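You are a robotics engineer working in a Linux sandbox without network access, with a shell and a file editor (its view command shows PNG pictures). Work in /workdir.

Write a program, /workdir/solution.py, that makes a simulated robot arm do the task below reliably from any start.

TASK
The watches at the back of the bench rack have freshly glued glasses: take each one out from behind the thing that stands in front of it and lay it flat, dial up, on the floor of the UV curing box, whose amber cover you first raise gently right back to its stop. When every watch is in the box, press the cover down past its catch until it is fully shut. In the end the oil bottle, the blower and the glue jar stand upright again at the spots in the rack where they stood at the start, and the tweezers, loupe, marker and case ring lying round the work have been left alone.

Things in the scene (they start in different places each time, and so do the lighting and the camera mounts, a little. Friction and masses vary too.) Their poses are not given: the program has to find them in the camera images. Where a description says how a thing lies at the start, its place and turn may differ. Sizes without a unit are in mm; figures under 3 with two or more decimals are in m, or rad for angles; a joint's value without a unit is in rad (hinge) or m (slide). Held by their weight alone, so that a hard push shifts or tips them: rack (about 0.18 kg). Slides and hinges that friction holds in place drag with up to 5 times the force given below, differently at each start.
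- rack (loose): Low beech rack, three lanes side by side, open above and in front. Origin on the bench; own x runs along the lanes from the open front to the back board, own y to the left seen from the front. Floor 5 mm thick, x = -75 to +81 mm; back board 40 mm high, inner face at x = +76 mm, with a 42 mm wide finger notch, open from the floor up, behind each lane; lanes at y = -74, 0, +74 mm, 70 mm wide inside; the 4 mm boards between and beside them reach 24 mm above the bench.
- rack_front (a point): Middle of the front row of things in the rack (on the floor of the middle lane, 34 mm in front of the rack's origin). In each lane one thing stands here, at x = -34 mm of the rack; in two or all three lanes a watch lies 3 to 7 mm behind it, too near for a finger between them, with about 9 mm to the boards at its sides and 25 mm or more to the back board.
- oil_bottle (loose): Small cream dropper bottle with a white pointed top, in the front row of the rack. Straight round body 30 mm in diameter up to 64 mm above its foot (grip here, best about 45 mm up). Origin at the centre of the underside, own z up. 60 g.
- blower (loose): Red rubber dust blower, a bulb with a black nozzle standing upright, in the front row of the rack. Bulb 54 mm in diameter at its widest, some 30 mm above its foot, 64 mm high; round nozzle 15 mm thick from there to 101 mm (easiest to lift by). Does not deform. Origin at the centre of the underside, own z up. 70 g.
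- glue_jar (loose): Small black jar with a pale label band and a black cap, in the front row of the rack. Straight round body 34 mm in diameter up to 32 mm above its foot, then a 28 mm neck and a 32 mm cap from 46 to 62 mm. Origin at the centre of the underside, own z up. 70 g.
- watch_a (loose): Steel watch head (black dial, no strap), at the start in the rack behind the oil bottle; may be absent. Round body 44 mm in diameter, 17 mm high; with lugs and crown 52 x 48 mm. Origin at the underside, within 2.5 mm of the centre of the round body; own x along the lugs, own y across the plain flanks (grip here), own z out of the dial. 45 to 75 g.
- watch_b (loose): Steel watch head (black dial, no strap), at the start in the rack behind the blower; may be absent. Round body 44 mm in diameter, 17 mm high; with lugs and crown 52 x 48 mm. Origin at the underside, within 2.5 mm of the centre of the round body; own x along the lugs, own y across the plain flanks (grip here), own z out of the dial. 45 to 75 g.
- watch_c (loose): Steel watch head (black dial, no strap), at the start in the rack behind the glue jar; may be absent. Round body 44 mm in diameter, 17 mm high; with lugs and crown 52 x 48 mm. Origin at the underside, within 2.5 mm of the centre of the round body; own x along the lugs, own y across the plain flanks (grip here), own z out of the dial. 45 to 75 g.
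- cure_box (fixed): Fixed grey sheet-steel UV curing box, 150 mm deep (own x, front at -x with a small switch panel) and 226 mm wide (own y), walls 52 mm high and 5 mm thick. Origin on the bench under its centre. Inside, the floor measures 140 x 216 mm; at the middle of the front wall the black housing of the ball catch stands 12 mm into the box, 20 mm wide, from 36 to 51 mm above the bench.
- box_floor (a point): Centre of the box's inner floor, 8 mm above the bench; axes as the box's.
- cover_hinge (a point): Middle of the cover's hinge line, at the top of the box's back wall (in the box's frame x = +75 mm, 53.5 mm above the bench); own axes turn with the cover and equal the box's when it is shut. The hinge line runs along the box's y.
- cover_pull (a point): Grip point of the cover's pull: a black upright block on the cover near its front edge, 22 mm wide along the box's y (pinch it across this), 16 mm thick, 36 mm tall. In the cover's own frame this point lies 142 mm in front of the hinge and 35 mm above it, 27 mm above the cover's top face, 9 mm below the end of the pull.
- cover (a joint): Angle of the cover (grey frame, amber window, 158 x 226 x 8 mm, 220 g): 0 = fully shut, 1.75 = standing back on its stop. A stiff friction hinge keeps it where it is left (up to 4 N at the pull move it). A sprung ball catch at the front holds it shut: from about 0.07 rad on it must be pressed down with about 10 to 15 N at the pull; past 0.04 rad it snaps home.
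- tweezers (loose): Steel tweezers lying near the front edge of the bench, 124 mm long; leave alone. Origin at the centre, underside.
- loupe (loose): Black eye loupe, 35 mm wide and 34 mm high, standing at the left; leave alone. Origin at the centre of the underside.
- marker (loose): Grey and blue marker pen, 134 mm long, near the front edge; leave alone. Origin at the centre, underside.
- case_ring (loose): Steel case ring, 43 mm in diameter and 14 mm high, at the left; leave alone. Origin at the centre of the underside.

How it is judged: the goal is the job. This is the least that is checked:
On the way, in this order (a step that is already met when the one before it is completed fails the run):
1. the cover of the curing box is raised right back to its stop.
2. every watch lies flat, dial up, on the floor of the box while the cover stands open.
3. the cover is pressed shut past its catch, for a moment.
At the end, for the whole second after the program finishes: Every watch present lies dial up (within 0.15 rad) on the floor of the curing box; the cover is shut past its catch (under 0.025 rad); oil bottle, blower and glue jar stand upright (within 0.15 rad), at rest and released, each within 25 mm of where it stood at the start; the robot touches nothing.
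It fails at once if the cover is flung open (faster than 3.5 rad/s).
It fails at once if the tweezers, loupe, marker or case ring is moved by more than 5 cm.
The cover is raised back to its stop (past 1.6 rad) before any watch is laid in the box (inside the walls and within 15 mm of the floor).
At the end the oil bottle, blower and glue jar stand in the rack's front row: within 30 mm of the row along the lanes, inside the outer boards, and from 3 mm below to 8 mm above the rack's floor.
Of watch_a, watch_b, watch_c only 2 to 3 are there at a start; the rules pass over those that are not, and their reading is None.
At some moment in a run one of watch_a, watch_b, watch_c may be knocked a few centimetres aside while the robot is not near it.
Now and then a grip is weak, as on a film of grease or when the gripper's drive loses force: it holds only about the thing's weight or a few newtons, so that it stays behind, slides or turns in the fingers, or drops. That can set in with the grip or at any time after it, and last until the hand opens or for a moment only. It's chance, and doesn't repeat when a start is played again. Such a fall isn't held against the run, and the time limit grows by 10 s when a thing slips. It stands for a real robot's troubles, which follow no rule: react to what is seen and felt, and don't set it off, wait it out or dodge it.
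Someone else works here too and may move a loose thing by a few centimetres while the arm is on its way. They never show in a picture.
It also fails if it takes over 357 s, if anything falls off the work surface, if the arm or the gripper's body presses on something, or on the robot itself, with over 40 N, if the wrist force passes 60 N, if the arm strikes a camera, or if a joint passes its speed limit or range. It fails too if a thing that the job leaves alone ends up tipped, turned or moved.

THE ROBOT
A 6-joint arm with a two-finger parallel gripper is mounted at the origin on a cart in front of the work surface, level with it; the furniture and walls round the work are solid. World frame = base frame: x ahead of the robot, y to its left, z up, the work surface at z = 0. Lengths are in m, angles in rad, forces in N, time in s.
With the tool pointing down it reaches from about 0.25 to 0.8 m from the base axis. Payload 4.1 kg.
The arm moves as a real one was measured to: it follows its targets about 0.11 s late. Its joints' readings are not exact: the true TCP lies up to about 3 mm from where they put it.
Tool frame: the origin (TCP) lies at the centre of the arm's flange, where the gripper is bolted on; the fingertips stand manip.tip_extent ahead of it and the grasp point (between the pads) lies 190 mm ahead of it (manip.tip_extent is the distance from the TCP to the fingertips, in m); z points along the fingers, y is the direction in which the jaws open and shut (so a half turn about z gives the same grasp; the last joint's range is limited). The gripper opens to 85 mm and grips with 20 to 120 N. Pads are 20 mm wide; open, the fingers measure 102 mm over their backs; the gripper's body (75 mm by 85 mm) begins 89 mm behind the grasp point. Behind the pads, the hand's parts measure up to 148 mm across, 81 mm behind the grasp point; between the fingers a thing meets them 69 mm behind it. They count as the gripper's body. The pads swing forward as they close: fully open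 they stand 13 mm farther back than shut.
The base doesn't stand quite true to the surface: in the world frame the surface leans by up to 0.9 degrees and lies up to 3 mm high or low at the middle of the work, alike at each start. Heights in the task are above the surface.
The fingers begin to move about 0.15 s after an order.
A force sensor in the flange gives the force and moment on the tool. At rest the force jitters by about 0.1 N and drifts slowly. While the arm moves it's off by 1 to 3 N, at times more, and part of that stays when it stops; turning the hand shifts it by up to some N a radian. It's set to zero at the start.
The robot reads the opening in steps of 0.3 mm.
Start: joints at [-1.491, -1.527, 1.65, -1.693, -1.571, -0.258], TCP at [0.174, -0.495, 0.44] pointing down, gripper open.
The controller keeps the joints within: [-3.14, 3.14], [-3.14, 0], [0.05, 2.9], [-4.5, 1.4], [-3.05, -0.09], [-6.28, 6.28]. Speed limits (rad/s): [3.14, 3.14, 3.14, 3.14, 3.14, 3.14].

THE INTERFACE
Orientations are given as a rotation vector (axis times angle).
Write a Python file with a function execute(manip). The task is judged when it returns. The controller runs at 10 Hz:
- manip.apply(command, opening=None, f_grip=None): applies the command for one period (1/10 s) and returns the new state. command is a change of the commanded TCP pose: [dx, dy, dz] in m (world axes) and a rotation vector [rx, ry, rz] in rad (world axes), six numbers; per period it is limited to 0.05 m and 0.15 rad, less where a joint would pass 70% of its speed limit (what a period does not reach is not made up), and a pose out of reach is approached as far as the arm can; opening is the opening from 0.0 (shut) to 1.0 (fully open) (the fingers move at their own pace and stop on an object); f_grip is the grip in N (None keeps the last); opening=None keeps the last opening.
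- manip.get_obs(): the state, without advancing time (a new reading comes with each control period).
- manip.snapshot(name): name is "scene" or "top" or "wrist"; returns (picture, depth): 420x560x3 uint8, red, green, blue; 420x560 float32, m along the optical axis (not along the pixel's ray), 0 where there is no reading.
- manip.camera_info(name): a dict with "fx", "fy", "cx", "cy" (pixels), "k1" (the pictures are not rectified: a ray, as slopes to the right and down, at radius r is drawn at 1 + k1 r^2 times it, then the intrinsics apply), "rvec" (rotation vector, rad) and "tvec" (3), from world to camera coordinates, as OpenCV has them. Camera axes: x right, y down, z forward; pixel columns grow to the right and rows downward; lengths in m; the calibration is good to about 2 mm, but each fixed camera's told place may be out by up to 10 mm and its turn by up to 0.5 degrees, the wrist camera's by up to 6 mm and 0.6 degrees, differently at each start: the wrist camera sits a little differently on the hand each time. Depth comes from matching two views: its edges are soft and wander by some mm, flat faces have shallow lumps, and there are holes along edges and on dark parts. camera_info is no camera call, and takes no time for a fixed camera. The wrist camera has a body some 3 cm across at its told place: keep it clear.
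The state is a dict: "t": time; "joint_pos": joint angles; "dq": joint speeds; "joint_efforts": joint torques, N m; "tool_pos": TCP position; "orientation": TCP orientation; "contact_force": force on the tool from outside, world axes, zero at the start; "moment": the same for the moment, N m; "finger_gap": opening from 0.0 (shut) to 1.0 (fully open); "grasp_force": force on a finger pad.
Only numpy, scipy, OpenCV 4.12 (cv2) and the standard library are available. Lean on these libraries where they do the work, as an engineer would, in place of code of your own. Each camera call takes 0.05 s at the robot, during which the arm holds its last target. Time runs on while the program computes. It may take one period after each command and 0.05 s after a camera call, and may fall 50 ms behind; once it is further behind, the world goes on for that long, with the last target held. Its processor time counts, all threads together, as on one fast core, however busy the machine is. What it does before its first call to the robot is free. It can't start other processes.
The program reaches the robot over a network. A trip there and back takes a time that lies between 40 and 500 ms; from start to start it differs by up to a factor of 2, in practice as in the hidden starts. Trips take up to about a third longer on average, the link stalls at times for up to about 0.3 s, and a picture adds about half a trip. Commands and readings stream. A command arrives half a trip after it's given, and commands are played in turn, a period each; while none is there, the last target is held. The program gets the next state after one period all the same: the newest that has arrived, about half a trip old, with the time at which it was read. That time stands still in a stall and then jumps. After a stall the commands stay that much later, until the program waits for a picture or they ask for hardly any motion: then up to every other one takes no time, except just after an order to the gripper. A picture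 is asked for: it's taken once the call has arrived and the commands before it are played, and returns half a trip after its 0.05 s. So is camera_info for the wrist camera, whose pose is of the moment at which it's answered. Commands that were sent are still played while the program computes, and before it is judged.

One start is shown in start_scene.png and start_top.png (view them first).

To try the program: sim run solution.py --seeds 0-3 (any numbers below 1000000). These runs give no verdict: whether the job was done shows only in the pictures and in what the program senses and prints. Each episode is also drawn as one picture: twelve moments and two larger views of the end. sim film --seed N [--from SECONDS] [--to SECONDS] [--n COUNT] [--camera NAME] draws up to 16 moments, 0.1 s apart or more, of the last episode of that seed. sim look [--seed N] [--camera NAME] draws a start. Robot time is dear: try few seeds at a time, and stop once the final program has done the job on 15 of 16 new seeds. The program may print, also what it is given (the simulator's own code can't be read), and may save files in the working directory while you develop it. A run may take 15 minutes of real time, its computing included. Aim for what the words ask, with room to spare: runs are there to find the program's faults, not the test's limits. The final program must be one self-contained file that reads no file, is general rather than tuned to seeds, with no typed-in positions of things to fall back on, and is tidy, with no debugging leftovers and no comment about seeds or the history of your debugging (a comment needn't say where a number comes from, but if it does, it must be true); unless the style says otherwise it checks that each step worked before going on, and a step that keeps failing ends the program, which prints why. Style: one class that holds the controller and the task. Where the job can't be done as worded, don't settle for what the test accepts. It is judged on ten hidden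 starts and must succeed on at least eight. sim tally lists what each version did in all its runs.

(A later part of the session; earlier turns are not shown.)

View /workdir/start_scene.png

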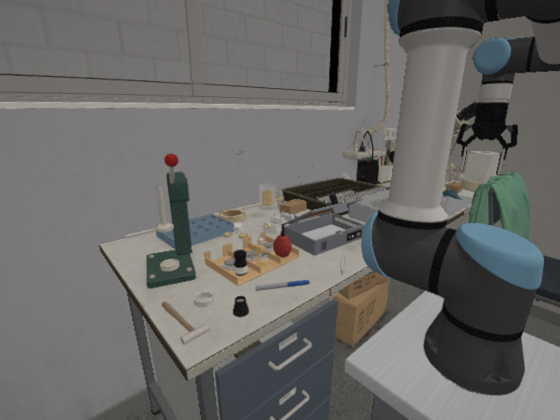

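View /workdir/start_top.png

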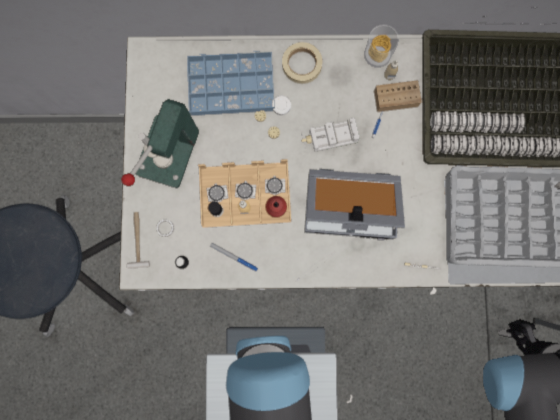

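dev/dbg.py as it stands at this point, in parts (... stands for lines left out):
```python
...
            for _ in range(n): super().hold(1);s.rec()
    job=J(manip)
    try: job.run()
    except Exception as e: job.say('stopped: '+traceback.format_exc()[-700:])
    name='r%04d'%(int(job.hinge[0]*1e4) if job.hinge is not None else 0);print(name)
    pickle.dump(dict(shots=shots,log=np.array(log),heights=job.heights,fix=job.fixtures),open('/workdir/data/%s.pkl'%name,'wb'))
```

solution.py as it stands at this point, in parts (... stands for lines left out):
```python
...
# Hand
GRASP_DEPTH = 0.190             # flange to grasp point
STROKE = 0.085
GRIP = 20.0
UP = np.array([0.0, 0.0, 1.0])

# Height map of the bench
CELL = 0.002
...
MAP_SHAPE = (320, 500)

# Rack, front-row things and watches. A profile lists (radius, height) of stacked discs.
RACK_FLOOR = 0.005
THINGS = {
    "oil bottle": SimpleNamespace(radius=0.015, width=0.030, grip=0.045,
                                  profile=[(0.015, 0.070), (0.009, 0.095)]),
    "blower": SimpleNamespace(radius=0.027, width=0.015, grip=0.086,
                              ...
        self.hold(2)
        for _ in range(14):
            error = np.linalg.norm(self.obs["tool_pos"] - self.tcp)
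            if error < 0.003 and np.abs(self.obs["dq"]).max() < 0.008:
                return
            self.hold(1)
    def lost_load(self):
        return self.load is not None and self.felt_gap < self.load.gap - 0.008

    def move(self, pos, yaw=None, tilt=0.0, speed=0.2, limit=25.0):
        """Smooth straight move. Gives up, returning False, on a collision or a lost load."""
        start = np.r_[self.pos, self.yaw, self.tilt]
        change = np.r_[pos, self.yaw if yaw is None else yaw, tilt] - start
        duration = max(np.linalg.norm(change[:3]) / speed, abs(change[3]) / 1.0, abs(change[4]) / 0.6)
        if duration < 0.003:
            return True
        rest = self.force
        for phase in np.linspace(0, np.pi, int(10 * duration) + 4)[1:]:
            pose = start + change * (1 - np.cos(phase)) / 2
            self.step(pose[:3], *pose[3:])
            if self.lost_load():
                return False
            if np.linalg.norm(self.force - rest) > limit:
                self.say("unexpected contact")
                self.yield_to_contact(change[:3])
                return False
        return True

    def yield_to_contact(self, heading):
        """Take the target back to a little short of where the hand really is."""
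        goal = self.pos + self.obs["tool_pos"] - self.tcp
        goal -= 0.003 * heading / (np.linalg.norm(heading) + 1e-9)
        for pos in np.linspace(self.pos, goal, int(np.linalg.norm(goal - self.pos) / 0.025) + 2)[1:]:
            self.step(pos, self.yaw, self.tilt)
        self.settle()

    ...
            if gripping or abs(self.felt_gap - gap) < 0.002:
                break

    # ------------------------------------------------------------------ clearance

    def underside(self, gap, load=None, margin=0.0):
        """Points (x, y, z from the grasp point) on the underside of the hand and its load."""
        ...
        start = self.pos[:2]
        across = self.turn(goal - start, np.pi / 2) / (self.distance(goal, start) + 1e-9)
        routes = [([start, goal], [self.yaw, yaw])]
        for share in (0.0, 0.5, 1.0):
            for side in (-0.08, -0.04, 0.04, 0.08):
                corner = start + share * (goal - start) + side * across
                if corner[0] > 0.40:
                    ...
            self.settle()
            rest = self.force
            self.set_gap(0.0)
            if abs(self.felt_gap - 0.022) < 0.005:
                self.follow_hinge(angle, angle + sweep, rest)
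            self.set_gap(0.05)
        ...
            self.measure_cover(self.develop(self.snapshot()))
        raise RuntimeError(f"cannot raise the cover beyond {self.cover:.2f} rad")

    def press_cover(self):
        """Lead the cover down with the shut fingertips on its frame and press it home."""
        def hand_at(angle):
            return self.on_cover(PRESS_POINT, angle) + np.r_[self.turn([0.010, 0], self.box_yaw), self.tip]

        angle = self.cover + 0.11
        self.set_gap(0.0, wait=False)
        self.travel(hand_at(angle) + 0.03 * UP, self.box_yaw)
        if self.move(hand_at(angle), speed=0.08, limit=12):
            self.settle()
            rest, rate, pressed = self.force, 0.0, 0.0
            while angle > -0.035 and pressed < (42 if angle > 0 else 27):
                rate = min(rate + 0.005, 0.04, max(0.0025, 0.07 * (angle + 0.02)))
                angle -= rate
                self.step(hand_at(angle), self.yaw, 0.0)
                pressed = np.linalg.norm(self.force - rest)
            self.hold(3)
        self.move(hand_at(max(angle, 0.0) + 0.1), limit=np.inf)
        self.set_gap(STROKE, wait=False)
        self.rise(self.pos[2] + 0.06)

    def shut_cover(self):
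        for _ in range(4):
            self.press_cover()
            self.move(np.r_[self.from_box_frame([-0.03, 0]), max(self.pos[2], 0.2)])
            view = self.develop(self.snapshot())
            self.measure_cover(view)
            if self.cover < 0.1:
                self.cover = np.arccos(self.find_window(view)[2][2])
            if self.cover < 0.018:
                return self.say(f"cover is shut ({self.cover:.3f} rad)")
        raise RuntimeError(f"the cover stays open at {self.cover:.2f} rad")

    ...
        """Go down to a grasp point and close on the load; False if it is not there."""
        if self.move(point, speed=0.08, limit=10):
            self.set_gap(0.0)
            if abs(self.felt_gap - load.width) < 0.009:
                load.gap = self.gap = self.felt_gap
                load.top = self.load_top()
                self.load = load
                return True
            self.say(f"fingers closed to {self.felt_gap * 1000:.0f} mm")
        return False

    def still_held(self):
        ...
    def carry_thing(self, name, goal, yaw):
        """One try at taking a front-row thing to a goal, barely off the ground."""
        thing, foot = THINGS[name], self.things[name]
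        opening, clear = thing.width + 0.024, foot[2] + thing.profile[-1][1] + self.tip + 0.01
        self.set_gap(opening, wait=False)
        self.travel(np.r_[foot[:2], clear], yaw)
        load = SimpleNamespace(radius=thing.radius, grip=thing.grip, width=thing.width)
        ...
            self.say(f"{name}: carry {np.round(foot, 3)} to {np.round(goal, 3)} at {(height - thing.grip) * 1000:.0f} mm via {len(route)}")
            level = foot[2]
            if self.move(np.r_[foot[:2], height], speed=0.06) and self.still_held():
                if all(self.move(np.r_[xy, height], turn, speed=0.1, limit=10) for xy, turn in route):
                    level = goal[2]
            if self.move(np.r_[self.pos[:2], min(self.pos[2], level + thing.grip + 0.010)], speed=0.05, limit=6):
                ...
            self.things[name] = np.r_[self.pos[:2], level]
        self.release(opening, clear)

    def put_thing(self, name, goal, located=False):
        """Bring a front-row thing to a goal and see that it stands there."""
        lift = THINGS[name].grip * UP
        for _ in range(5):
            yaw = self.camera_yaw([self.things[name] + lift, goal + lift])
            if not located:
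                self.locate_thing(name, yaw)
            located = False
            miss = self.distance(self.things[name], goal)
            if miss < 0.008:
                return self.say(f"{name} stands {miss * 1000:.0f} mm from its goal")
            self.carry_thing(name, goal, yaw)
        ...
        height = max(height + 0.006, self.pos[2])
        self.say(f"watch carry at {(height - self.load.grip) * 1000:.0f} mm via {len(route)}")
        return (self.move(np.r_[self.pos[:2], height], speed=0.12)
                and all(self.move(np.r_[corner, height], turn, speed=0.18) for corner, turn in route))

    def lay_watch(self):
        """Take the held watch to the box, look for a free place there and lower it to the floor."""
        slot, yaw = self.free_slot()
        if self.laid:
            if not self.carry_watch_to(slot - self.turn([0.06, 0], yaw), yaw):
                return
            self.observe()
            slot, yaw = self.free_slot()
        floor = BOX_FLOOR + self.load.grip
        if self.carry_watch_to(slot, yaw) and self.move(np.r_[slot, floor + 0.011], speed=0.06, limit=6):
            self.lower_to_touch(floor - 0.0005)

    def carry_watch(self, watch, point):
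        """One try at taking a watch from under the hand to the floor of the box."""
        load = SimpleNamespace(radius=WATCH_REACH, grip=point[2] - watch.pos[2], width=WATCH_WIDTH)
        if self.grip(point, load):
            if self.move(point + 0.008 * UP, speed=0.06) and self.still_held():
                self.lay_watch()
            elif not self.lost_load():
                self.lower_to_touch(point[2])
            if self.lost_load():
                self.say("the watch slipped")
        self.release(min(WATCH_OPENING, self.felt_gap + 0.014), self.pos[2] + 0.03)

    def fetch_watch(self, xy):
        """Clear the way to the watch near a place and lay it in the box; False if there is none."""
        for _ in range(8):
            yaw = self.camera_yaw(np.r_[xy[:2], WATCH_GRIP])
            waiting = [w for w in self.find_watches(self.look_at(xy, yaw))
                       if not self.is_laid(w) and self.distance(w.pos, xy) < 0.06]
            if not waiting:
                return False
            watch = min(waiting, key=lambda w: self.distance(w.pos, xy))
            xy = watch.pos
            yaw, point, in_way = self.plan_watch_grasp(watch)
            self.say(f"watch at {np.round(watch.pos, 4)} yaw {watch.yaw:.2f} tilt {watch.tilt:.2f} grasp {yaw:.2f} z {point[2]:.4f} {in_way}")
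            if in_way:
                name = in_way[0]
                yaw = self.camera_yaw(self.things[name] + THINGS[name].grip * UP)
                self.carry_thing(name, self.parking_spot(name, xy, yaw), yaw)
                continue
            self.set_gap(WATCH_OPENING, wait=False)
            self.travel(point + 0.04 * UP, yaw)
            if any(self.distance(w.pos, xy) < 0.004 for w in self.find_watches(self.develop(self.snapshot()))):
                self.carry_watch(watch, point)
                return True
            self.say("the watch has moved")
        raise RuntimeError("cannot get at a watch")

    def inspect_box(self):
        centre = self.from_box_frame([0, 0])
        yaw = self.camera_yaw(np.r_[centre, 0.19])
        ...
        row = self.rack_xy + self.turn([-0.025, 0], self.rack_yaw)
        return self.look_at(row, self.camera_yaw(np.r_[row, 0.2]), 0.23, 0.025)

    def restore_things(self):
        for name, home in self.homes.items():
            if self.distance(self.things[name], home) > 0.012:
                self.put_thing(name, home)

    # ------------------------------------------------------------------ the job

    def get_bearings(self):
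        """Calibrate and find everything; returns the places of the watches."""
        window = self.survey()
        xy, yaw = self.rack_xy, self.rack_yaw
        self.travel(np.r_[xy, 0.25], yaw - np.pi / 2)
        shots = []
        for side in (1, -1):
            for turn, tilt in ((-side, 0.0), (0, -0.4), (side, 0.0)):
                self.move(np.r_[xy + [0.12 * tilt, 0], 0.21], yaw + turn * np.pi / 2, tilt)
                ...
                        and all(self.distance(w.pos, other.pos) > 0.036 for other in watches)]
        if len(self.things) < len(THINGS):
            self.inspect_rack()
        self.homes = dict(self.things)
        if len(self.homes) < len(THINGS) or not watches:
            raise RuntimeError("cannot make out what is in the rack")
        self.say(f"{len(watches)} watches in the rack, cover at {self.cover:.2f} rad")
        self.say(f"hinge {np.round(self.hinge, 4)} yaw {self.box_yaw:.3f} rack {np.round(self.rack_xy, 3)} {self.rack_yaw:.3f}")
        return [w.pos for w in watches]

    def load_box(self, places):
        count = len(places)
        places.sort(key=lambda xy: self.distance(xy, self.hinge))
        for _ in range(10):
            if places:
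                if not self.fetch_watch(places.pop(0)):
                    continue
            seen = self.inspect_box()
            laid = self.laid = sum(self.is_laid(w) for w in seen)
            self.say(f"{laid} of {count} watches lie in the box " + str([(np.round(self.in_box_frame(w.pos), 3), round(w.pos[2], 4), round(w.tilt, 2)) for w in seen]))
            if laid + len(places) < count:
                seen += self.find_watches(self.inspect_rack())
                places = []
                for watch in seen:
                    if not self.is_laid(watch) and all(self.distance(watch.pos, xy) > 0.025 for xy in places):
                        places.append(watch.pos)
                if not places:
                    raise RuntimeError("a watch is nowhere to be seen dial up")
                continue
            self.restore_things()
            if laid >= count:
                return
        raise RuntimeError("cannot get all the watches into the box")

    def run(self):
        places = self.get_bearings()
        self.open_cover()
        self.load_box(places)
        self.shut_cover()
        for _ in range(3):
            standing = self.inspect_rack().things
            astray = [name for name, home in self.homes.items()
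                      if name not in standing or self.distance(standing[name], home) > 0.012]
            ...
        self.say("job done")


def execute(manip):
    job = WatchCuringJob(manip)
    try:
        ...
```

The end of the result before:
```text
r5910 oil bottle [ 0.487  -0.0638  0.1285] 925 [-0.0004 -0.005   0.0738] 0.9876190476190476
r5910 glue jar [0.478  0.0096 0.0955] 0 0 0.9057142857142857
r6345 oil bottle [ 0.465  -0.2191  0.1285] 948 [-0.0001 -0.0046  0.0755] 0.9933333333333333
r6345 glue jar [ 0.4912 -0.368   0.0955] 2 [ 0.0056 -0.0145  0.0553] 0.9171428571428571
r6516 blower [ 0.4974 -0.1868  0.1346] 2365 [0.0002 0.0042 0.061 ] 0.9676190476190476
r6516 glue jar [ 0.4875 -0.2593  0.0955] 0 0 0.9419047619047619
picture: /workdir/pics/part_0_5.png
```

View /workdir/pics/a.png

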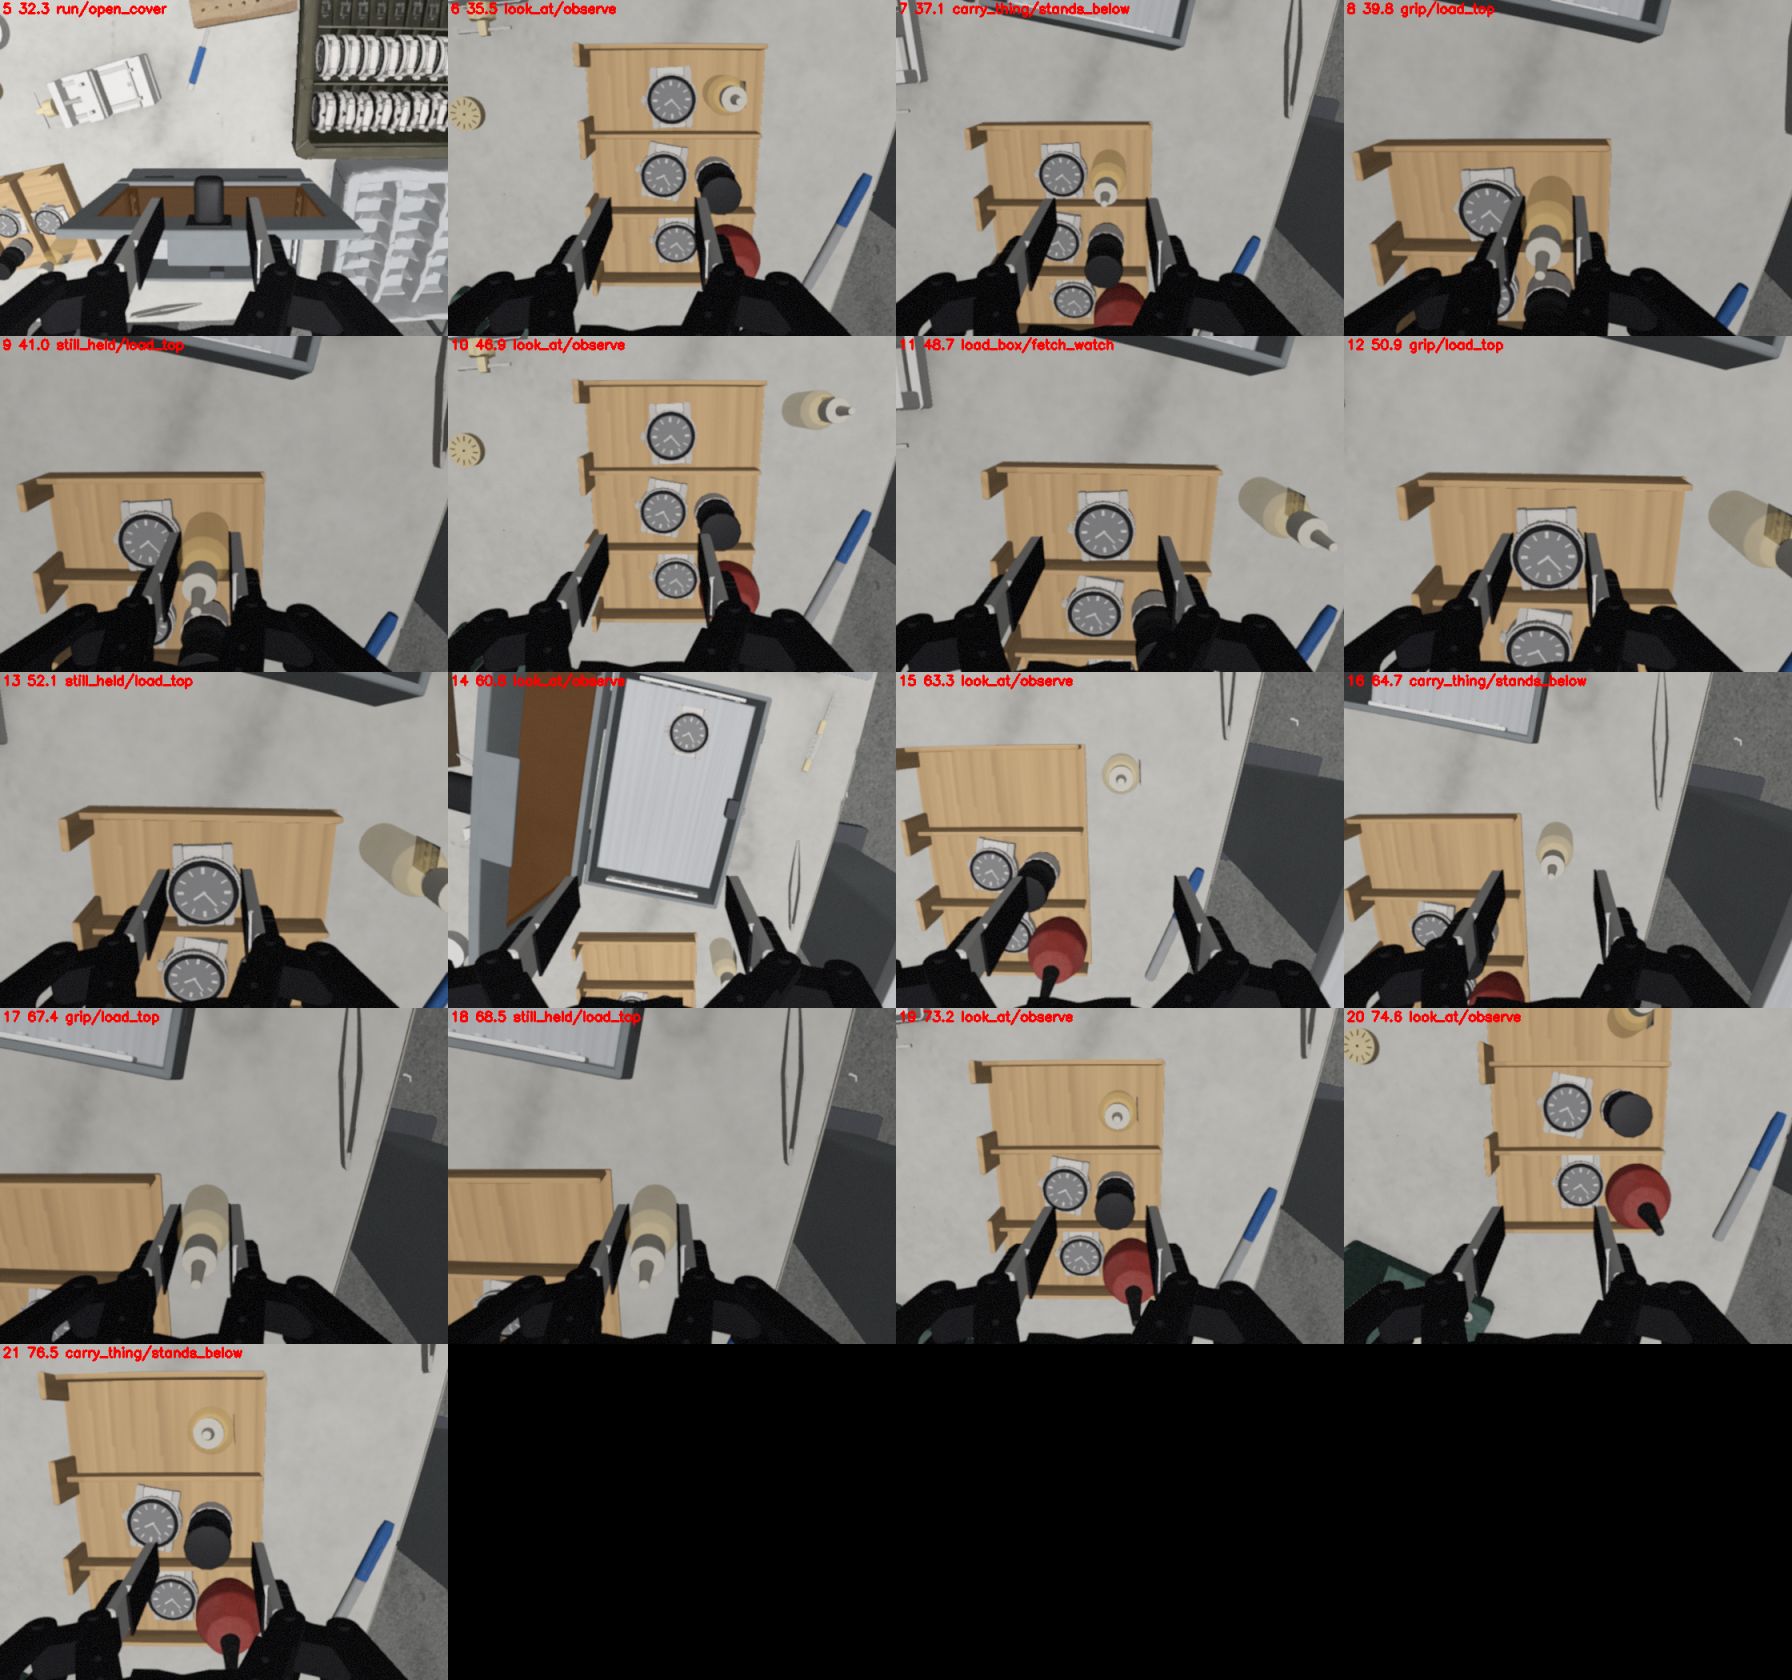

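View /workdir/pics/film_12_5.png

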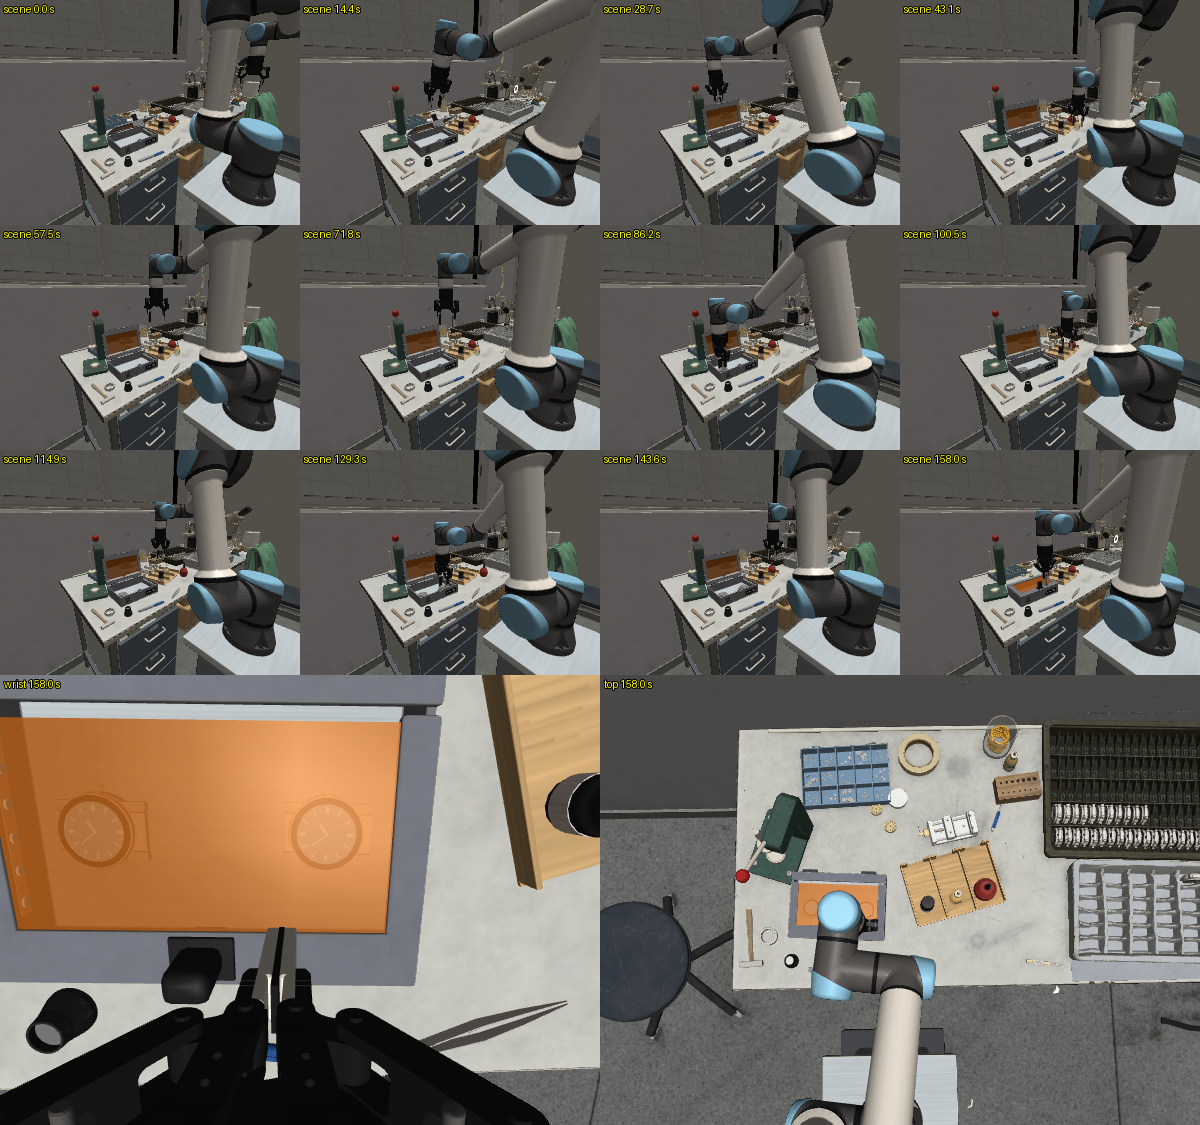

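```bash
cd /workdir; python3 - <<'E'
s=open('solution.py').read()
def rep(a,b):
    global s
    assert s.count(a)==1,a
    s=s.replace(a,b)
def between(a,b,new):
    global s
    i=s.index(a);j=s.index(b,i);s=s[:i]+new+s[j:]
rep("foot[2] + thing.profile[-1][1] + self.tip + 0.01\n","foot[2] + thing.profile[-1][1] + self.tip + 0.02\n")
between("    def press_cover","    def shut_cover",'''    def press_cover(self):
        """Lead the cover down with the shut fingertips on its frame and press it home."""
        def hand_at(angle):
            return self.on_cover(PRESS_POINT, angle) + np.r_[self.turn([0.010, 0], self.box_yaw), self.tip]

        angle, lever = self.cover + 0.11, -PRESS_POINT[0]
        self.set_gap(0.0, wait=False)
        self.travel(hand_at(angle) + 0.03 * UP, self.box_yaw)
        if self.move(hand_at(angle), speed=0.08, limit=12):
            self.settle()
            rest, rate = self.force, 0.0
            while angle > 0.02 and np.linalg.norm(self.force - rest) < 36:
                rate = min(rate + 0.005, 0.04, max(0.004, 0.08 * angle))
                angle -= rate
                self.step(hand_at(angle), self.yaw, 0.0)
            # The readings come too late to stop a steady push, so the last part goes step by step.
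            while -0.04 < angle < 0.15:
                self.settle()
                self.hold(2)
                pressed = np.linalg.norm(self.force - rest)
                reached = angle + (self.obs["tool_pos"] - self.tcp)[2] / lever
                self.say(f"press {angle:.3f} {reached:.3f} {pressed:.1f}")
                if pressed > (24 if reached < 0.015 else 41):
                    break
                angle -= np.clip((34 - pressed) / ARM_STIFFNESS, 0.0004, 0.0015) / lever
                self.step(hand_at(angle), self.yaw, 0.0)
        self.move(hand_at(max(angle, 0.0) + 0.1), limit=np.inf)
        self.set_gap(STROKE, wait=False)
        self.rise(self.pos[2] + 0.06)

''')
rep("GRIP = 20.0\n","GRIP = 20.0\nARM_STIFFNESS = 16e3            # N/m, on the high side\n")
rep("if error < 0.003 and","if error < 0.005 and")
rep("""        for share in (0.0, 0.5, 1.0):
            for side in (-0.08, -0.04, 0.04, 0.08):""","""        for share in (0.0, 0.3, 0.5, 0.65, 0.8, 1.0):
            for side in (-0.07, -0.04, -0.02, 0.02, 0.04, 0.07):""")
between("    def move(self","    def yield_to_contact",'''    def move(self, pos, yaw=None, tilt=0.0, speed=0.2, limit=25.0):
        """Smooth straight move; see follow."""
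        return self.follow([np.r_[pos, self.yaw if yaw is None else yaw, tilt]], speed, limit)

    def follow(self, poses, speed, limit=25.0):
        """Run through poses (x, y, z, yaw, tilt). Gives up, returning False, on a collision or a lost load."""
        poses = np.vstack([np.r_[self.pos, self.yaw, self.tilt], poses])
        legs = np.diff(poses, axis=0)
        spans = np.max([np.linalg.norm(legs[:, :3], axis=1) / speed, abs(legs[:, 3]) / 1.0, abs(legs[:, 4]) / 0.6], axis=0)
        times = np.r_[0, np.cumsum(spans)]
        if times[-1] < 0.003:
            return True
        rest = self.force
        for phase in np.linspace(0, np.pi, int(10 * times[-1]) + 4)[1:]:
            pose = np.array([np.interp(times[-1] * (1 - np.cos(phase)) / 2, times, column) for column in poses.T])
            self.step(pose[:3], *pose[3:])
            if self.lost_load():
                return False
            if np.linalg.norm(self.force - rest) > limit:
                self.say("unexpected contact")
                self.yield_to_contact(pose[:3] - poses[0, :3])
                return False
        return True

''')
rep("if all(self.move(np.r_[xy, height], turn, speed=0.1, limit=10) for xy, turn in route):","if self.follow([np.r_[xy, height, turn, 0] for xy, turn in route], speed=0.1, limit=10):")
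rep("and all(self.move(np.r_[corner, height], turn, speed=0.18) for corner, turn in route))","and self.follow([np.r_[corner, height, turn, 0] for corner, turn in route], speed=0.18))")
rep("""            if abs(self.felt_gap - load.width) < 0.009:
""","""            if self.has_hold_of(load.width, 0.009):
""")
rep("""            self.say(f"fingers closed to {self.felt_gap * 1000:.0f} mm")
""","")
rep("if abs(self.felt_gap - 0.022) < 0.005:","if self.has_hold_of(0.022, 0.005):")
rep("""    # ------------------------------------------------------------------ clearance
""",'''    def has_hold_of(self, width, tolerance):
        """Whether the fingers press firmly on something of that width."""
        if abs(self.felt_gap - width) < tolerance and self.obs["grasp_force"] > 0.5 * GRIP:
            return True
        self.say(f"poor grip: {self.felt_gap * 1000:.0f} mm, {self.obs['grasp_force']:.0f} N")
        return False

    # ------------------------------------------------------------------ clearance
''')
between("    def lay_watch","    def fetch_watch",'''    def lay_watch(self):
        """Take the held watch to the box, look for a free place there and lower it to the floor."""
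        slot, yaw = self.free_slot()
        if self.laid:
            if not self.carry_watch_to(slot - self.turn([0.06, 0], yaw), yaw):
                return False
            self.observe()
            slot, yaw = self.free_slot()
        floor = BOX_FLOOR + self.load.grip
        if not (self.carry_watch_to(slot, yaw) and self.move(np.r_[slot, floor + 0.011], speed=0.06, limit=6)):
            return False
        self.lower_to_touch(floor - 0.0005)
        return True

    def carry_watch(self, watch, point):
        """One try at taking a watch from under the hand to the box; returns where it was left."""
        load = SimpleNamespace(radius=WATCH_REACH, grip=point[2] - watch.pos[2], width=WATCH_WIDTH)
        if self.grip(point, load):
            if not (self.move(point + 0.008 * UP, speed=0.06) and self.still_held()):
                self.lower_to_touch(point[2])
            elif not self.lay_watch():
                self.say("the watch was lost on the way")
        left_at = self.pos + self.obs["tool_pos"] - self.tcp
        self.release(WATCH_OPENING - 0.010, self.pos[2] + 0.03)
        return left_at

''')
between("    def fetch_watch","    def inspect_box",'''    def fetch_watch(self, xy):
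        """Clear the way to the watch near a place and take it to the box; False if there is none."""
        for _ in range(10):
            yaw = self.camera_yaw(np.r_[xy[:2], WATCH_GRIP])
            waiting = [w for w in self.find_watches(self.look_at(xy, yaw))
                       if not self.is_laid(w) and self.distance(w.pos, xy) < 0.065]
            if not waiting:
                return False
            watch = min(waiting, key=lambda w: self.distance(w.pos, xy))
            xy = watch.pos
            yaw, point, in_way = self.plan_watch_grasp(watch)
            self.say(f"watch at {np.round(watch.pos, 4)} yaw {watch.yaw:.2f} tilt {watch.tilt:.2f} grasp {yaw:.2f} z {point[2]:.4f} {in_way}")
            if in_way:
                self.park_thing(in_way[0], xy)
                continue
            self.set_gap(WATCH_OPENING, wait=False)
            self.travel(point + 0.04 * UP, yaw)
            if not any(self.distance(w.pos, xy) < 0.004 for w in self.find_watches(self.develop(self.snapshot()))):
                self.say("the watch has moved")
                continue
            xy = self.carry_watch(watch, point)
            if (abs(self.in_box_frame(xy)) < [0.07, 0.108]).all():
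                return True
        raise RuntimeError("cannot get a watch out")

''')
rep('''    def put_thing(self, name, goal, located=False):''','''    def park_thing(self, name, watch):
        """Take a front-row thing out of the way of a watch."""
        yaw = self.camera_yaw(self.things[name] + THINGS[name].grip * UP)
        self.locate_thing(name, yaw)
        self.carry_thing(name, self.parking_spot(name, watch, yaw), yaw)

    def put_thing(self, name, goal):''')
rep("""            if not located:
                self.locate_thing(name, yaw)
            located = False
            miss = self.distance(self.things[name], goal)
""","""            miss = self.distance(self.locate_thing(name, yaw), goal)
""")
between("    def restore_things","    # ------------------------------------------------------------------ the job",'''    def restore_things(self):
        """Put back whatever does not stand at its spot, until a look at the rack shows all in place."""
        standing = self.things
        for looked in (False, True, True, True):
            astray = [name for name in reversed(self.things)
                      if name not in standing or self.distance(standing[name], self.homes[name]) > 0.012]
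            if looked and not astray:
                return
            for name in astray:
                self.put_thing(name, self.homes[name])
            standing = self.inspect_rack().things
        raise RuntimeError("cannot get the front row back in order")

''')
rep("""        self.homes = dict(self.things)
        if len(self.homes) < len(THINGS) or not watches:
            raise RuntimeError("cannot make out what is in the rack")
""","""        if len(self.things) < len(THINGS) or not watches:
            raise RuntimeError("cannot make out what is in the rack")
        row = np.c_[self.rack_xy + self.turn(FRONT_ROW, self.rack_yaw), np.full(3, RACK_FLOOR)]
        for name, foot in self.things.items():
            spot = row[self.distance(row, foot).argmin()]
            self.homes[name] = foot if self.distance(spot, foot) < 0.008 else spot      # else pushed already
""")
rep("RACK_FLOOR = 0.005\n","RACK_FLOOR = 0.005\nFRONT_ROW = np.array([[-0.034, -0.074], [-0.034, 0.0], [-0.034, 0.074]])\n")
between("    def load_box","def execute",'''    def load_box(self, places):
        """Fetch watches until as many lie flat in the box as there were in the rack."""
        count = len(places)
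        for _ in range(10):
            places.sort(key=lambda xy: self.distance(xy, self.hinge))
            if places and not self.fetch_watch(places.pop(0)):
                continue
            seen = self.inspect_box()
            self.laid = sum(self.is_laid(w) for w in seen)
            self.say(f"{self.laid} of {count} watches lie in the box " + str([(np.round(self.in_box_frame(w.pos), 3), round(w.pos[2], 4), round(w.tilt, 2)) for w in seen]))
            if self.laid >= count:
                return
            if self.laid + len(places) < count:
                places = []
                for watch in seen + self.find_watches(self.inspect_rack()):
                    if not self.is_laid(watch) and all(self.distance(watch.pos, xy) > 0.025 for xy in places):
                        places.append(watch.pos)
                if not places:
                    raise RuntimeError("a watch is nowhere to be seen dial up")
        raise RuntimeError("cannot get all the watches into the box")

    def run(self):
        places = self.get_bearings()
        self.open_cover()
        self.load_box(places)
        self.shut_cover()
        self.restore_things()
        self.say("job done")


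''')
open('solution.py','w').write(s)
s=open('dev/dbg.py').read()
s=s.replace("except Exception as e: job.say('stopped: '+traceback.format_exc()[-700:])","except BaseException as e: job.say('stopped: '+traceback.format_exc()[-700:])")
open('dev/dbg.py','w').write(s)
E
time sim run dev/dbg.py --seeds 6-9
```

```text
seed 6: stopped at 173.42 s: the program stopped with an error, or used up its computing time (173.42 s, 3.91 s of it while the program computed)
  peaks (forces smoothed over 0.04 s; joint_speed as a share of its limit): {'wrist_N': 34.05, 'joint_speed': 0.57}; upsets: ['watch_a knocked at 20.4 s']
  printed:
    Traceback (most recent call last):
      File "/workdir/dev/dbg.py", line 17, in execute
        pickle.dump(dict(shots=shots,log=np.array(log),heights=job.heights,fix=job.fixtures),open('/workdir/data/%s.pkl'%name,'wb'))
        ~~~~~~~~~~~^^^^^^^^^^^^^^^^^^^^^^^^^^^^^^^^^^^^^^^^^^^^^^^^^^^^^^^^^^^^^^^^^^^^^^^^^^^^^^^^^^^^^^^^^^^^^^^^^^^^^^^^^^^^^^^^^
    OSError: [Errno 27] File too large
    [  8.9 s] wrist camera corrected by [ 0.4 -1.8  3.8] mm on 66 features
    [ 12.2 s] 3 watches in the rack, cover at 0.46 rad
    [ 12.2 s] hinge [0.6516 0.0136 0.0536] yaw 0.068 rack [ 0.525 -0.266] -0.087
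    [ 31.8 s] cover stands open at 1.75 rad
    [ 35.1 s] watch at [ 0.5518 -0.1909  0.0056] yaw 1.60 tilt 0.01 grasp 1.60 z 0.0241 ['blower']
    [ 40.3 s] blower: carry [ 0.496 -0.186  0.005] to [ 0.412 -0.176  0.   ] at 12 mm via 1
    [ 41.4 s] slid 0.1 gap 13.4 grip 21.1
    [ 47.2 s] watch at [ 0.5515 -0.1904  0.0056] yaw 1.60 tilt 0.00 grasp 1.60 z 0.0241 []
    [ 52.6 s] slid 0.1 gap 42.5 grip 20.5
    [ 52.6 s] watch carry at 59 mm via 1
    [ 60.8 s] 1 of 3 watches lie in the box [(array([-0.005,  0.066]), np.float64(0.0088), np.float64(0.01))]
    [ 63.1 s] watch at [ 0.531  -0.2613  0.0055] yaw 1.45 tilt 0.00 grasp 1.45 z 0.0240 ['glue jar']
    [ 68.3 s] glue jar: carry [ 0.487 -0.26   0.005] to [ 0.412 -0.26   0.   ] at 12 mm via 1
    [ 69.4 s] slid -0.0 gap 30.4 grip 20.4
    [ 75.5 s] watch at [ 0.5309 -0.2614  0.0055] yaw 1.45 tilt 0.01 grasp 1.45 z 0.0240 []
    [ 81.0 s] slid 0.0 gap 42.5 grip 20.5
    [ 81.0 s] watch carry at 59 mm via 1
    [ 83.7 s] watch carry at 59 mm via 1
    [ 90.4 s] 2 of 3 watches lie in the box [(array([-0.006,  0.065]), np.float64(0.0089), np.float64(0.02)), (array([-0.005,  0.   ]), np.float64(0.0086), np.float64(0.02))]
    [ 93.1 s] watch at [ 0.5246 -0.3264  0.0055] yaw 1.45 tilt 0.00 grasp 1.45 z 0.0240 ['oil bottle']
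    [ 98.8 s] oil bottle: carry [ 0.48  -0.337  0.005] to [ 0.406 -0.338  0.   ] at 12 mm via 1
    [100.0 s] slid 0.2 gap 28.6 grip 20.6
    [105.9 s] watch at [ 0.5245 -0.3264  0.0055] yaw 1.45 tilt 0.01 grasp 1.45 z 0.0240 []
    [111.0 s] slid 0.0 gap 42.5 grip 20.6
    [111.0 s] watch carry at 59 mm via 1
    [113.9 s] watch carry at 59 mm via 1
    [120.3 s] 3 of 3 watches lie in the box [(array([-0.005,  0.065]), np.float64(0.0088), np.float64(0.01)), (array([-0.005,  0.   ]), np.float64(0.0086), np.float64(0.0)), (array([-0.005, -0.065]), np.float64(0.0087), np.float64(0.02))]
    [131.8 s] press 0.019 0.020 3.1
    [132.3 s] press 0.009 0.010 1.5
    [132.8 s] press -0.002 -0.001 0.3
    [133.5 s] press -0.012 -0.006 22.2
    [134.1 s] press -0.017 -0.007 34.6
    [136.3 s] cover is shut (0.002 rad)
    [143.4 s] oil bottle: carry [ 0.406 -0.338  0.   ] to [ 0.481 -0.338  0.005] at 10 mm via 1
    [144.6 s] slid -0.0 gap 28.6 grip 20.4
    [149.4 s] oil bottle stands 0 mm from its goal
    [154.7 s] glue jar: carry [ 0.412 -0.26   0.   ] to [ 0.488 -0.259  0.005] at 11 mm via 1
    [155.9 s] slid 0.0 gap 30.4 grip 20.4
    [160.5 s] glue jar stands 0 mm from its goal
    [165.8 s] blower: carry [ 0.412 -0.176  0.   ] to [ 0.498 -0.188  0.005] at 10 mm via 1
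    [167.0 s] slid 0.5 gap 13.4 grip 21.1
    [171.7 s] blower stands 1 mm from its goal
    [173.3 s] job done
    r6516
seed 7: stopped at 189.25 s: the program stopped with an error, or used up its computing time (189.25 s, 3.37 s of it while the program computed)
  peaks (forces smoothed over 0.04 s; joint_speed as a share of its limit): {'wrist_N': 25.7, 'joint_speed': 0.52}; upsets: ['watch_b knocked at 31.2 s']
  printed:
    Traceback (most recent call last):
      File "/workdir/dev/dbg.py", line 17, in execute
        pickle.dump(dict(shots=shots,log=np.array(log),heights=job.heights,fix=job.fixtures),open('/workdir/data/%s.pkl'%name,'wb'))
        ~~~~~~~~~~~^^^^^^^^^^^^^^^^^^^^^^^^^^^^^^^^^^^^^^^^^^^^^^^^^^^^^^^^^^^^^^^^^^^^^^^^^^^^^^^^^^^^^^^^^^^^^^^^^^^^^^^^^^^^^^^^^
    OSError: [Errno 27] File too large
    [  9.8 s] wrist camera corrected by [ 1.1  1.5 -0.1] mm on 60 features
    [ 13.3 s] 3 watches in the rack, cover at 0.42 rad
    [ 13.3 s] hinge [ 0.5913 -0.2909  0.0543] yaw -0.045 rack [0.512 0.015] 0.161
    [ 32.3 s] cover stands open at 1.75 rad
    [ 35.5 s] watch at [ 0.5262 -0.0518  0.0057] yaw 1.80 tilt 0.00 grasp -1.34 z 0.0242 ['oil bottle']
    [ 41.1 s] oil bottle: carry [ 0.486 -0.064  0.005] to [ 0.418 -0.092  0.   ] at 12 mm via 1
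    [ 42.2 s] slid -0.0 gap 28.6 grip 20.9
    [ 48.2 s] watch at [ 0.5264 -0.0518  0.0057] yaw 1.80 tilt 0.01 grasp -1.34 z 0.0242 []
    [ 53.7 s] slid 0.3 gap 42.5 grip 20.4
    [ 53.7 s] watch carry at 59 mm via 1
    [ 62.5 s] 1 of 3 watches lie in the box [(array([-0.005, -0.066]), np.float64(0.0089), np.float64(0.02))]
    [ 65.5 s] watch at [0.5225 0.0153 0.0056] yaw 1.50 tilt 0.00 grasp -1.64 z 0.0241 ['glue jar']
    [ 70.6 s] glue jar: carry [0.477 0.009 0.005] to [0.4  0.01 0.  ] at 12 mm via 1
    [ 71.8 s] slid 0.1 gap 30.4 grip 20.1
    [ 78.2 s] watch at [0.5224 0.0153 0.0057] yaw 1.55 tilt 0.00 grasp -1.59 z 0.0242 []
    [ 83.6 s] slid 0.1 gap 42.5 grip 20.4
    [ 83.6 s] watch carry at 59 mm via 1
    [ 86.7 s] watch carry at 58 mm via 1
    [ 93.2 s] 2 of 3 watches lie in the box [(array([-0.005, -0.066]), np.float64(0.0088), np.float64(0.02)), (array([-0.005, -0.   ]), np.float64(0.0087), np.float64(0.01))]
    [ 96.5 s] watch at [0.5    0.0804 0.0056] yaw 1.70 tilt 0.00 grasp -1.44 z 0.0241 ['blower']
    [101.8 s] blower: carry [0.451 0.076 0.005] to [0.388 0.142 0.   ] at 28 mm via 1
    [103.2 s] slid -0.2 gap 13.4 grip 21.1
    [109.3 s] watch at [0.5002 0.0805 0.0057] yaw 1.70 tilt 0.01 grasp -1.44 z 0.0242 []
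    [114.5 s] slid 8.0 gap 44.1 grip 1.8
    [117.9 s] watch at [0.5001 0.0804 0.0056] yaw 1.70 tilt 0.01 grasp -1.44 z 0.0241 []
    [122.9 s] slid -0.0 gap 42.9 grip 17.1
    [122.9 s] watch carry at 59 mm via 1
    [126.1 s] watch carry at 59 mm via 1
    [133.2 s] 3 of 3 watches lie in the box [(array([-0.004, -0.067]), np.float64(0.0088), np.float64(0.02)), (array([-0.005, -0.   ]), np.float64(0.0087), np.float64(0.01)), (array([-0.006,  0.066]), np.float64(0.0087), np.float64(0.01))]
    [144.8 s] press 0.019 0.023 5.9
    [145.5 s] press 0.008 0.012 4.8
    [146.2 s] press -0.002 0.001 4.4
    [146.9 s] press -0.012 -0.002 25.1
    [149.3 s] cover is shut (0.002 rad)
    [156.1 s] blower: carry [0.388 0.142 0.   ] to [0.464 0.082 0.005] at 29 mm via 1
    [157.6 s] slid 0.2 gap 13.4 grip 21.1
    [163.5 s] blower stands 1 mm from its goal
    [169.5 s] glue jar: carry [0.401 0.01  0.   ] to [0.477 0.011 0.005] at 11 mm via 1
    [170.7 s] slid 0.1 gap 30.4 grip 20.1
    [175.6 s] glue jar stands 0 mm from its goal
    [181.6 s] oil bottle: carry [ 0.419 -0.092  0.   ] to [ 0.486 -0.064  0.005] at 10 mm via 1
    [182.7 s] slid -0.2 gap 28.6 grip 20.8
    [187.6 s] oil bottle stands 1 mm from its goal
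    [189.2 s] job done
    r5912
seed 8: ran (133.45 s, 2.77 s of it while the program computed)
  peaks (forces smoothed over 0.04 s; joint_speed as a share of its limit): {'wrist_N': 36.51, 'joint_speed': 0.6}; upsets: ['watch_c knocked at 16.1 s']
  printed:
    [  8.4 s] wrist camera corrected by [ 2.   1.8 -0. ] mm on 66 features
    [ 11.6 s] 2 watches in the rack, cover at 0.73 rad
    [ 11.6 s] hinge [0.6346 0.095  0.0555] yaw -0.049 rack [ 0.515 -0.287] 0.177
    [ 28.9 s] cover stands open at 1.75 rad
    [ 32.1 s] watch at [ 0.5056 -0.2117  0.0056] yaw 1.70 tilt 0.01 grasp -1.44 z 0.0241 ['oil bottle']
    [ 37.3 s] oil bottle: carry [ 0.464 -0.219  0.005] to [ 0.394 -0.242  0.   ] at 12 mm via 1
    [ 38.3 s] slid -0.8 gap 28.6 grip 20.9
    [ 44.1 s] watch at [ 0.5052 -0.2118  0.0056] yaw 1.70 tilt 0.00 grasp -1.44 z 0.0241 []
    [ 48.7 s] slid 0.0 gap 42.5 grip 20.4
    [ 48.7 s] watch carry at 62 mm via 2
    [ 58.0 s] 1 of 2 watches lie in the box [(array([-0.005,  0.066]), np.float64(0.0089), np.float64(0.02))]
    [ 61.2 s] watch at [ 0.5362 -0.345   0.0058] yaw 1.85 tilt 0.00 grasp -1.29 z 0.0243 ['glue jar']
    [ 65.9 s] glue jar: carry [ 0.491 -0.368  0.005] to [ 0.418 -0.374  0.   ] at 12 mm via 1
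    [ 67.0 s] slid 0.0 gap 30.4 grip 20.5
    [ 73.2 s] watch at [ 0.5359 -0.3451  0.0056] yaw 1.90 tilt 0.00 grasp -1.24 z 0.0241 []
    [ 78.4 s] slid 0.1 gap 42.5 grip 20.6
    [ 78.4 s] watch carry at 87 mm via 2
    [ 83.3 s] watch carry at 86 mm via 1
    [ 90.8 s] 2 of 2 watches lie in the box [(array([-0.005, -0.065]), np.float64(0.0084), np.float64(0.01)), (array([-0.005,  0.066]), np.float64(0.0089), np.float64(0.02))]
    [102.1 s] press 0.019 0.020 8.8
    [102.8 s] press 0.008 0.009 6.7
    [103.5 s] press -0.002 -0.002 5.1
    [104.1 s] press -0.012 -0.010 11.1
    [104.7 s] press -0.022 -0.013 36.9
    [107.0 s] cover is shut (0.003 rad)
    [113.4 s] glue jar: carry [ 0.418 -0.374  0.   ] to [ 0.49  -0.366  0.005] at 11 mm via 1
    [114.5 s] slid 0.1 gap 30.4 grip 20.5
    [119.1 s] glue jar stands 1 mm from its goal
    [124.7 s] oil bottle: carry [ 0.395 -0.242  0.   ] to [ 0.465 -0.219  0.005] at 10 mm via 1
    [125.7 s] slid 0.3 gap 28.6 grip 20.7
    [130.4 s] oil bottle stands 1 mm from its goal
    [132.0 s] job done
    r6345
seed 9: stopped at 162.65 s: the program stopped with an error, or used up its computing time (162.65 s, 2.88 s of it while the program computed)
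  peaks (forces smoothed over 0.04 s; joint_speed as a share of its limit): {'wrist_N': 30.87, 'joint_speed': 0.57}; upsets: ['watch_c knocked at 51.2 s']
  printed:
    Traceback (most recent call last):
      File "/workdir/dev/dbg.py", line 17, in execute
        pickle.dump(dict(shots=shots,log=np.array(log),heights=job.heights,fix=job.fixtures),open('/workdir/data/%s.pkl'%name,'wb'))
        ~~~~~~~~~~~^^^^^^^^^^^^^^^^^^^^^^^^^^^^^^^^^^^^^^^^^^^^^^^^^^^^^^^^^^^^^^^^^^^^^^^^^^^^^^^^^^^^^^^^^^^^^^^^^^^^^^^^^^^^^^^^^
    OSError: [Errno 27] File too large
    [  8.5 s] wrist camera corrected by [-0.2 -2.6  1.1] mm on 58 features
    [ 11.8 s] 3 watches in the rack, cover at 0.47 rad
    [ 11.8 s] hinge [0.6631 0.0849 0.0534] yaw -0.088 rack [ 0.548 -0.218] 0.080
    [ 29.9 s] cover stands open at 1.75 rad
    [ 33.0 s] watch at [ 0.5504 -0.1391  0.0055] yaw 1.50 tilt 0.01 grasp -1.64 z 0.0240 ['oil bottle']
    [ 38.2 s] oil bottle: carry [ 0.508 -0.144  0.005] to [ 0.436 -0.176  0.   ] at 12 mm via 1
    [ 39.2 s] slid -1.2 gap 28.6 grip 20.9
    [ 44.9 s] watch at [ 0.5505 -0.1388  0.0055] yaw 1.50 tilt 0.00 grasp -1.64 z 0.0240 []
    [ 49.4 s] slid 0.1 gap 42.5 grip 20.4
    [ 49.4 s] watch carry at 59 mm via 1
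    [ 57.4 s] 1 of 3 watches lie in the box [(array([-0.005,  0.065]), np.float64(0.0085), np.float64(0.0))]
    [ 60.1 s] watch at [ 0.5438 -0.2054  0.0055] yaw 1.85 tilt 0.00 grasp -1.44 z 0.0240 ['glue jar']
    [ 64.7 s] glue jar: carry [ 0.508 -0.222  0.005] to [ 0.436 -0.248  0.   ] at 12 mm via 1
    [ 65.8 s] slid 0.0 gap 30.4 grip 20.5
    [ 71.2 s] watch at [ 0.5434 -0.2051  0.0055] yaw 1.85 tilt 0.01 grasp -1.44 z 0.0240 []
    [ 75.7 s] slid 0.1 gap 42.5 grip 20.4
    [ 75.7 s] watch carry at 59 mm via 1
    [ 79.0 s] watch carry at 59 mm via 1
    [ 84.6 s] 2 of 3 watches lie in the box [(array([-0.005, -0.   ]), np.float64(0.0084), np.float64(0.02)), (array([-0.005,  0.066]), np.float64(0.0085), np.float64(0.02))]
    [ 87.5 s] watch at [ 0.5725 -0.2862  0.0055] yaw 1.70 tilt 0.01 grasp -1.44 z 0.0240 ['blower']
    [ 92.2 s] blower: carry [ 0.519 -0.294  0.005] to [ 0.43  -0.308  0.   ] at 12 mm via 1
    [ 93.2 s] slid 1.1 gap 13.4 grip 21.2
    [ 98.7 s] watch at [ 0.5728 -0.2861  0.0055] yaw 1.70 tilt 0.00 grasp -1.44 z 0.0240 []
    [103.2 s] slid 0.1 gap 42.5 grip 20.6
    [103.2 s] watch carry at 59 mm via 1
    [106.8 s] watch carry at 59 mm via 1
    [113.3 s] 3 of 3 watches lie in the box [(array([-0.005, -0.065]), np.float64(0.0083), np.float64(0.01)), (array([-0.006,  0.   ]), np.float64(0.0085), np.float64(0.02)), (array([-0.005,  0.065]), np.float64(0.0085), np.float64(0.02))]
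    [124.7 s] press 0.019 0.020 2.6
    [125.3 s] press 0.008 0.009 1.0
    [125.9 s] press -0.002 -0.000 6.2
    [126.5 s] press -0.012 -0.003 31.2
    [128.7 s] cover is shut (0.002 rad)
    [134.5 s] blower: carry [ 0.43  -0.308  0.   ] to [ 0.52  -0.293  0.005] at 11 mm via 1
    [135.5 s] slid 0.3 gap 13.4 grip 21.2
    [140.1 s] blower stands 0 mm from its goal
    [144.6 s] glue jar: carry [ 0.436 -0.248  0.   ] to [ 0.514 -0.22   0.005] at 11 mm via 1
    [145.6 s] slid -0.0 gap 30.4 grip 20.4
    [150.1 s] glue jar stands 0 mm from its goal
    [155.3 s] oil bottle: carry [ 0.437 -0.176  0.   ] to [ 0.509 -0.143  0.005] at 11 mm via 1
    [156.3 s] slid -0.2 gap 28.6 grip 20.7
    [161.0 s] oil bottle stands 1 mm from its goal
    [162.6 s] job done
    r6631
seed 6 drawn, picture: /workdir/pics/film_16_6.png
seed 7 drawn, picture: /workdir/pics/film_16_7.png
seed 8 drawn, picture: /workdir/pics/film_16_8.png
seed 9 drawn, picture: /workdir/pics/film_16_9.png
4 run

real	6m6.732s
user	0m0.047s
sys	0m0.031s
```

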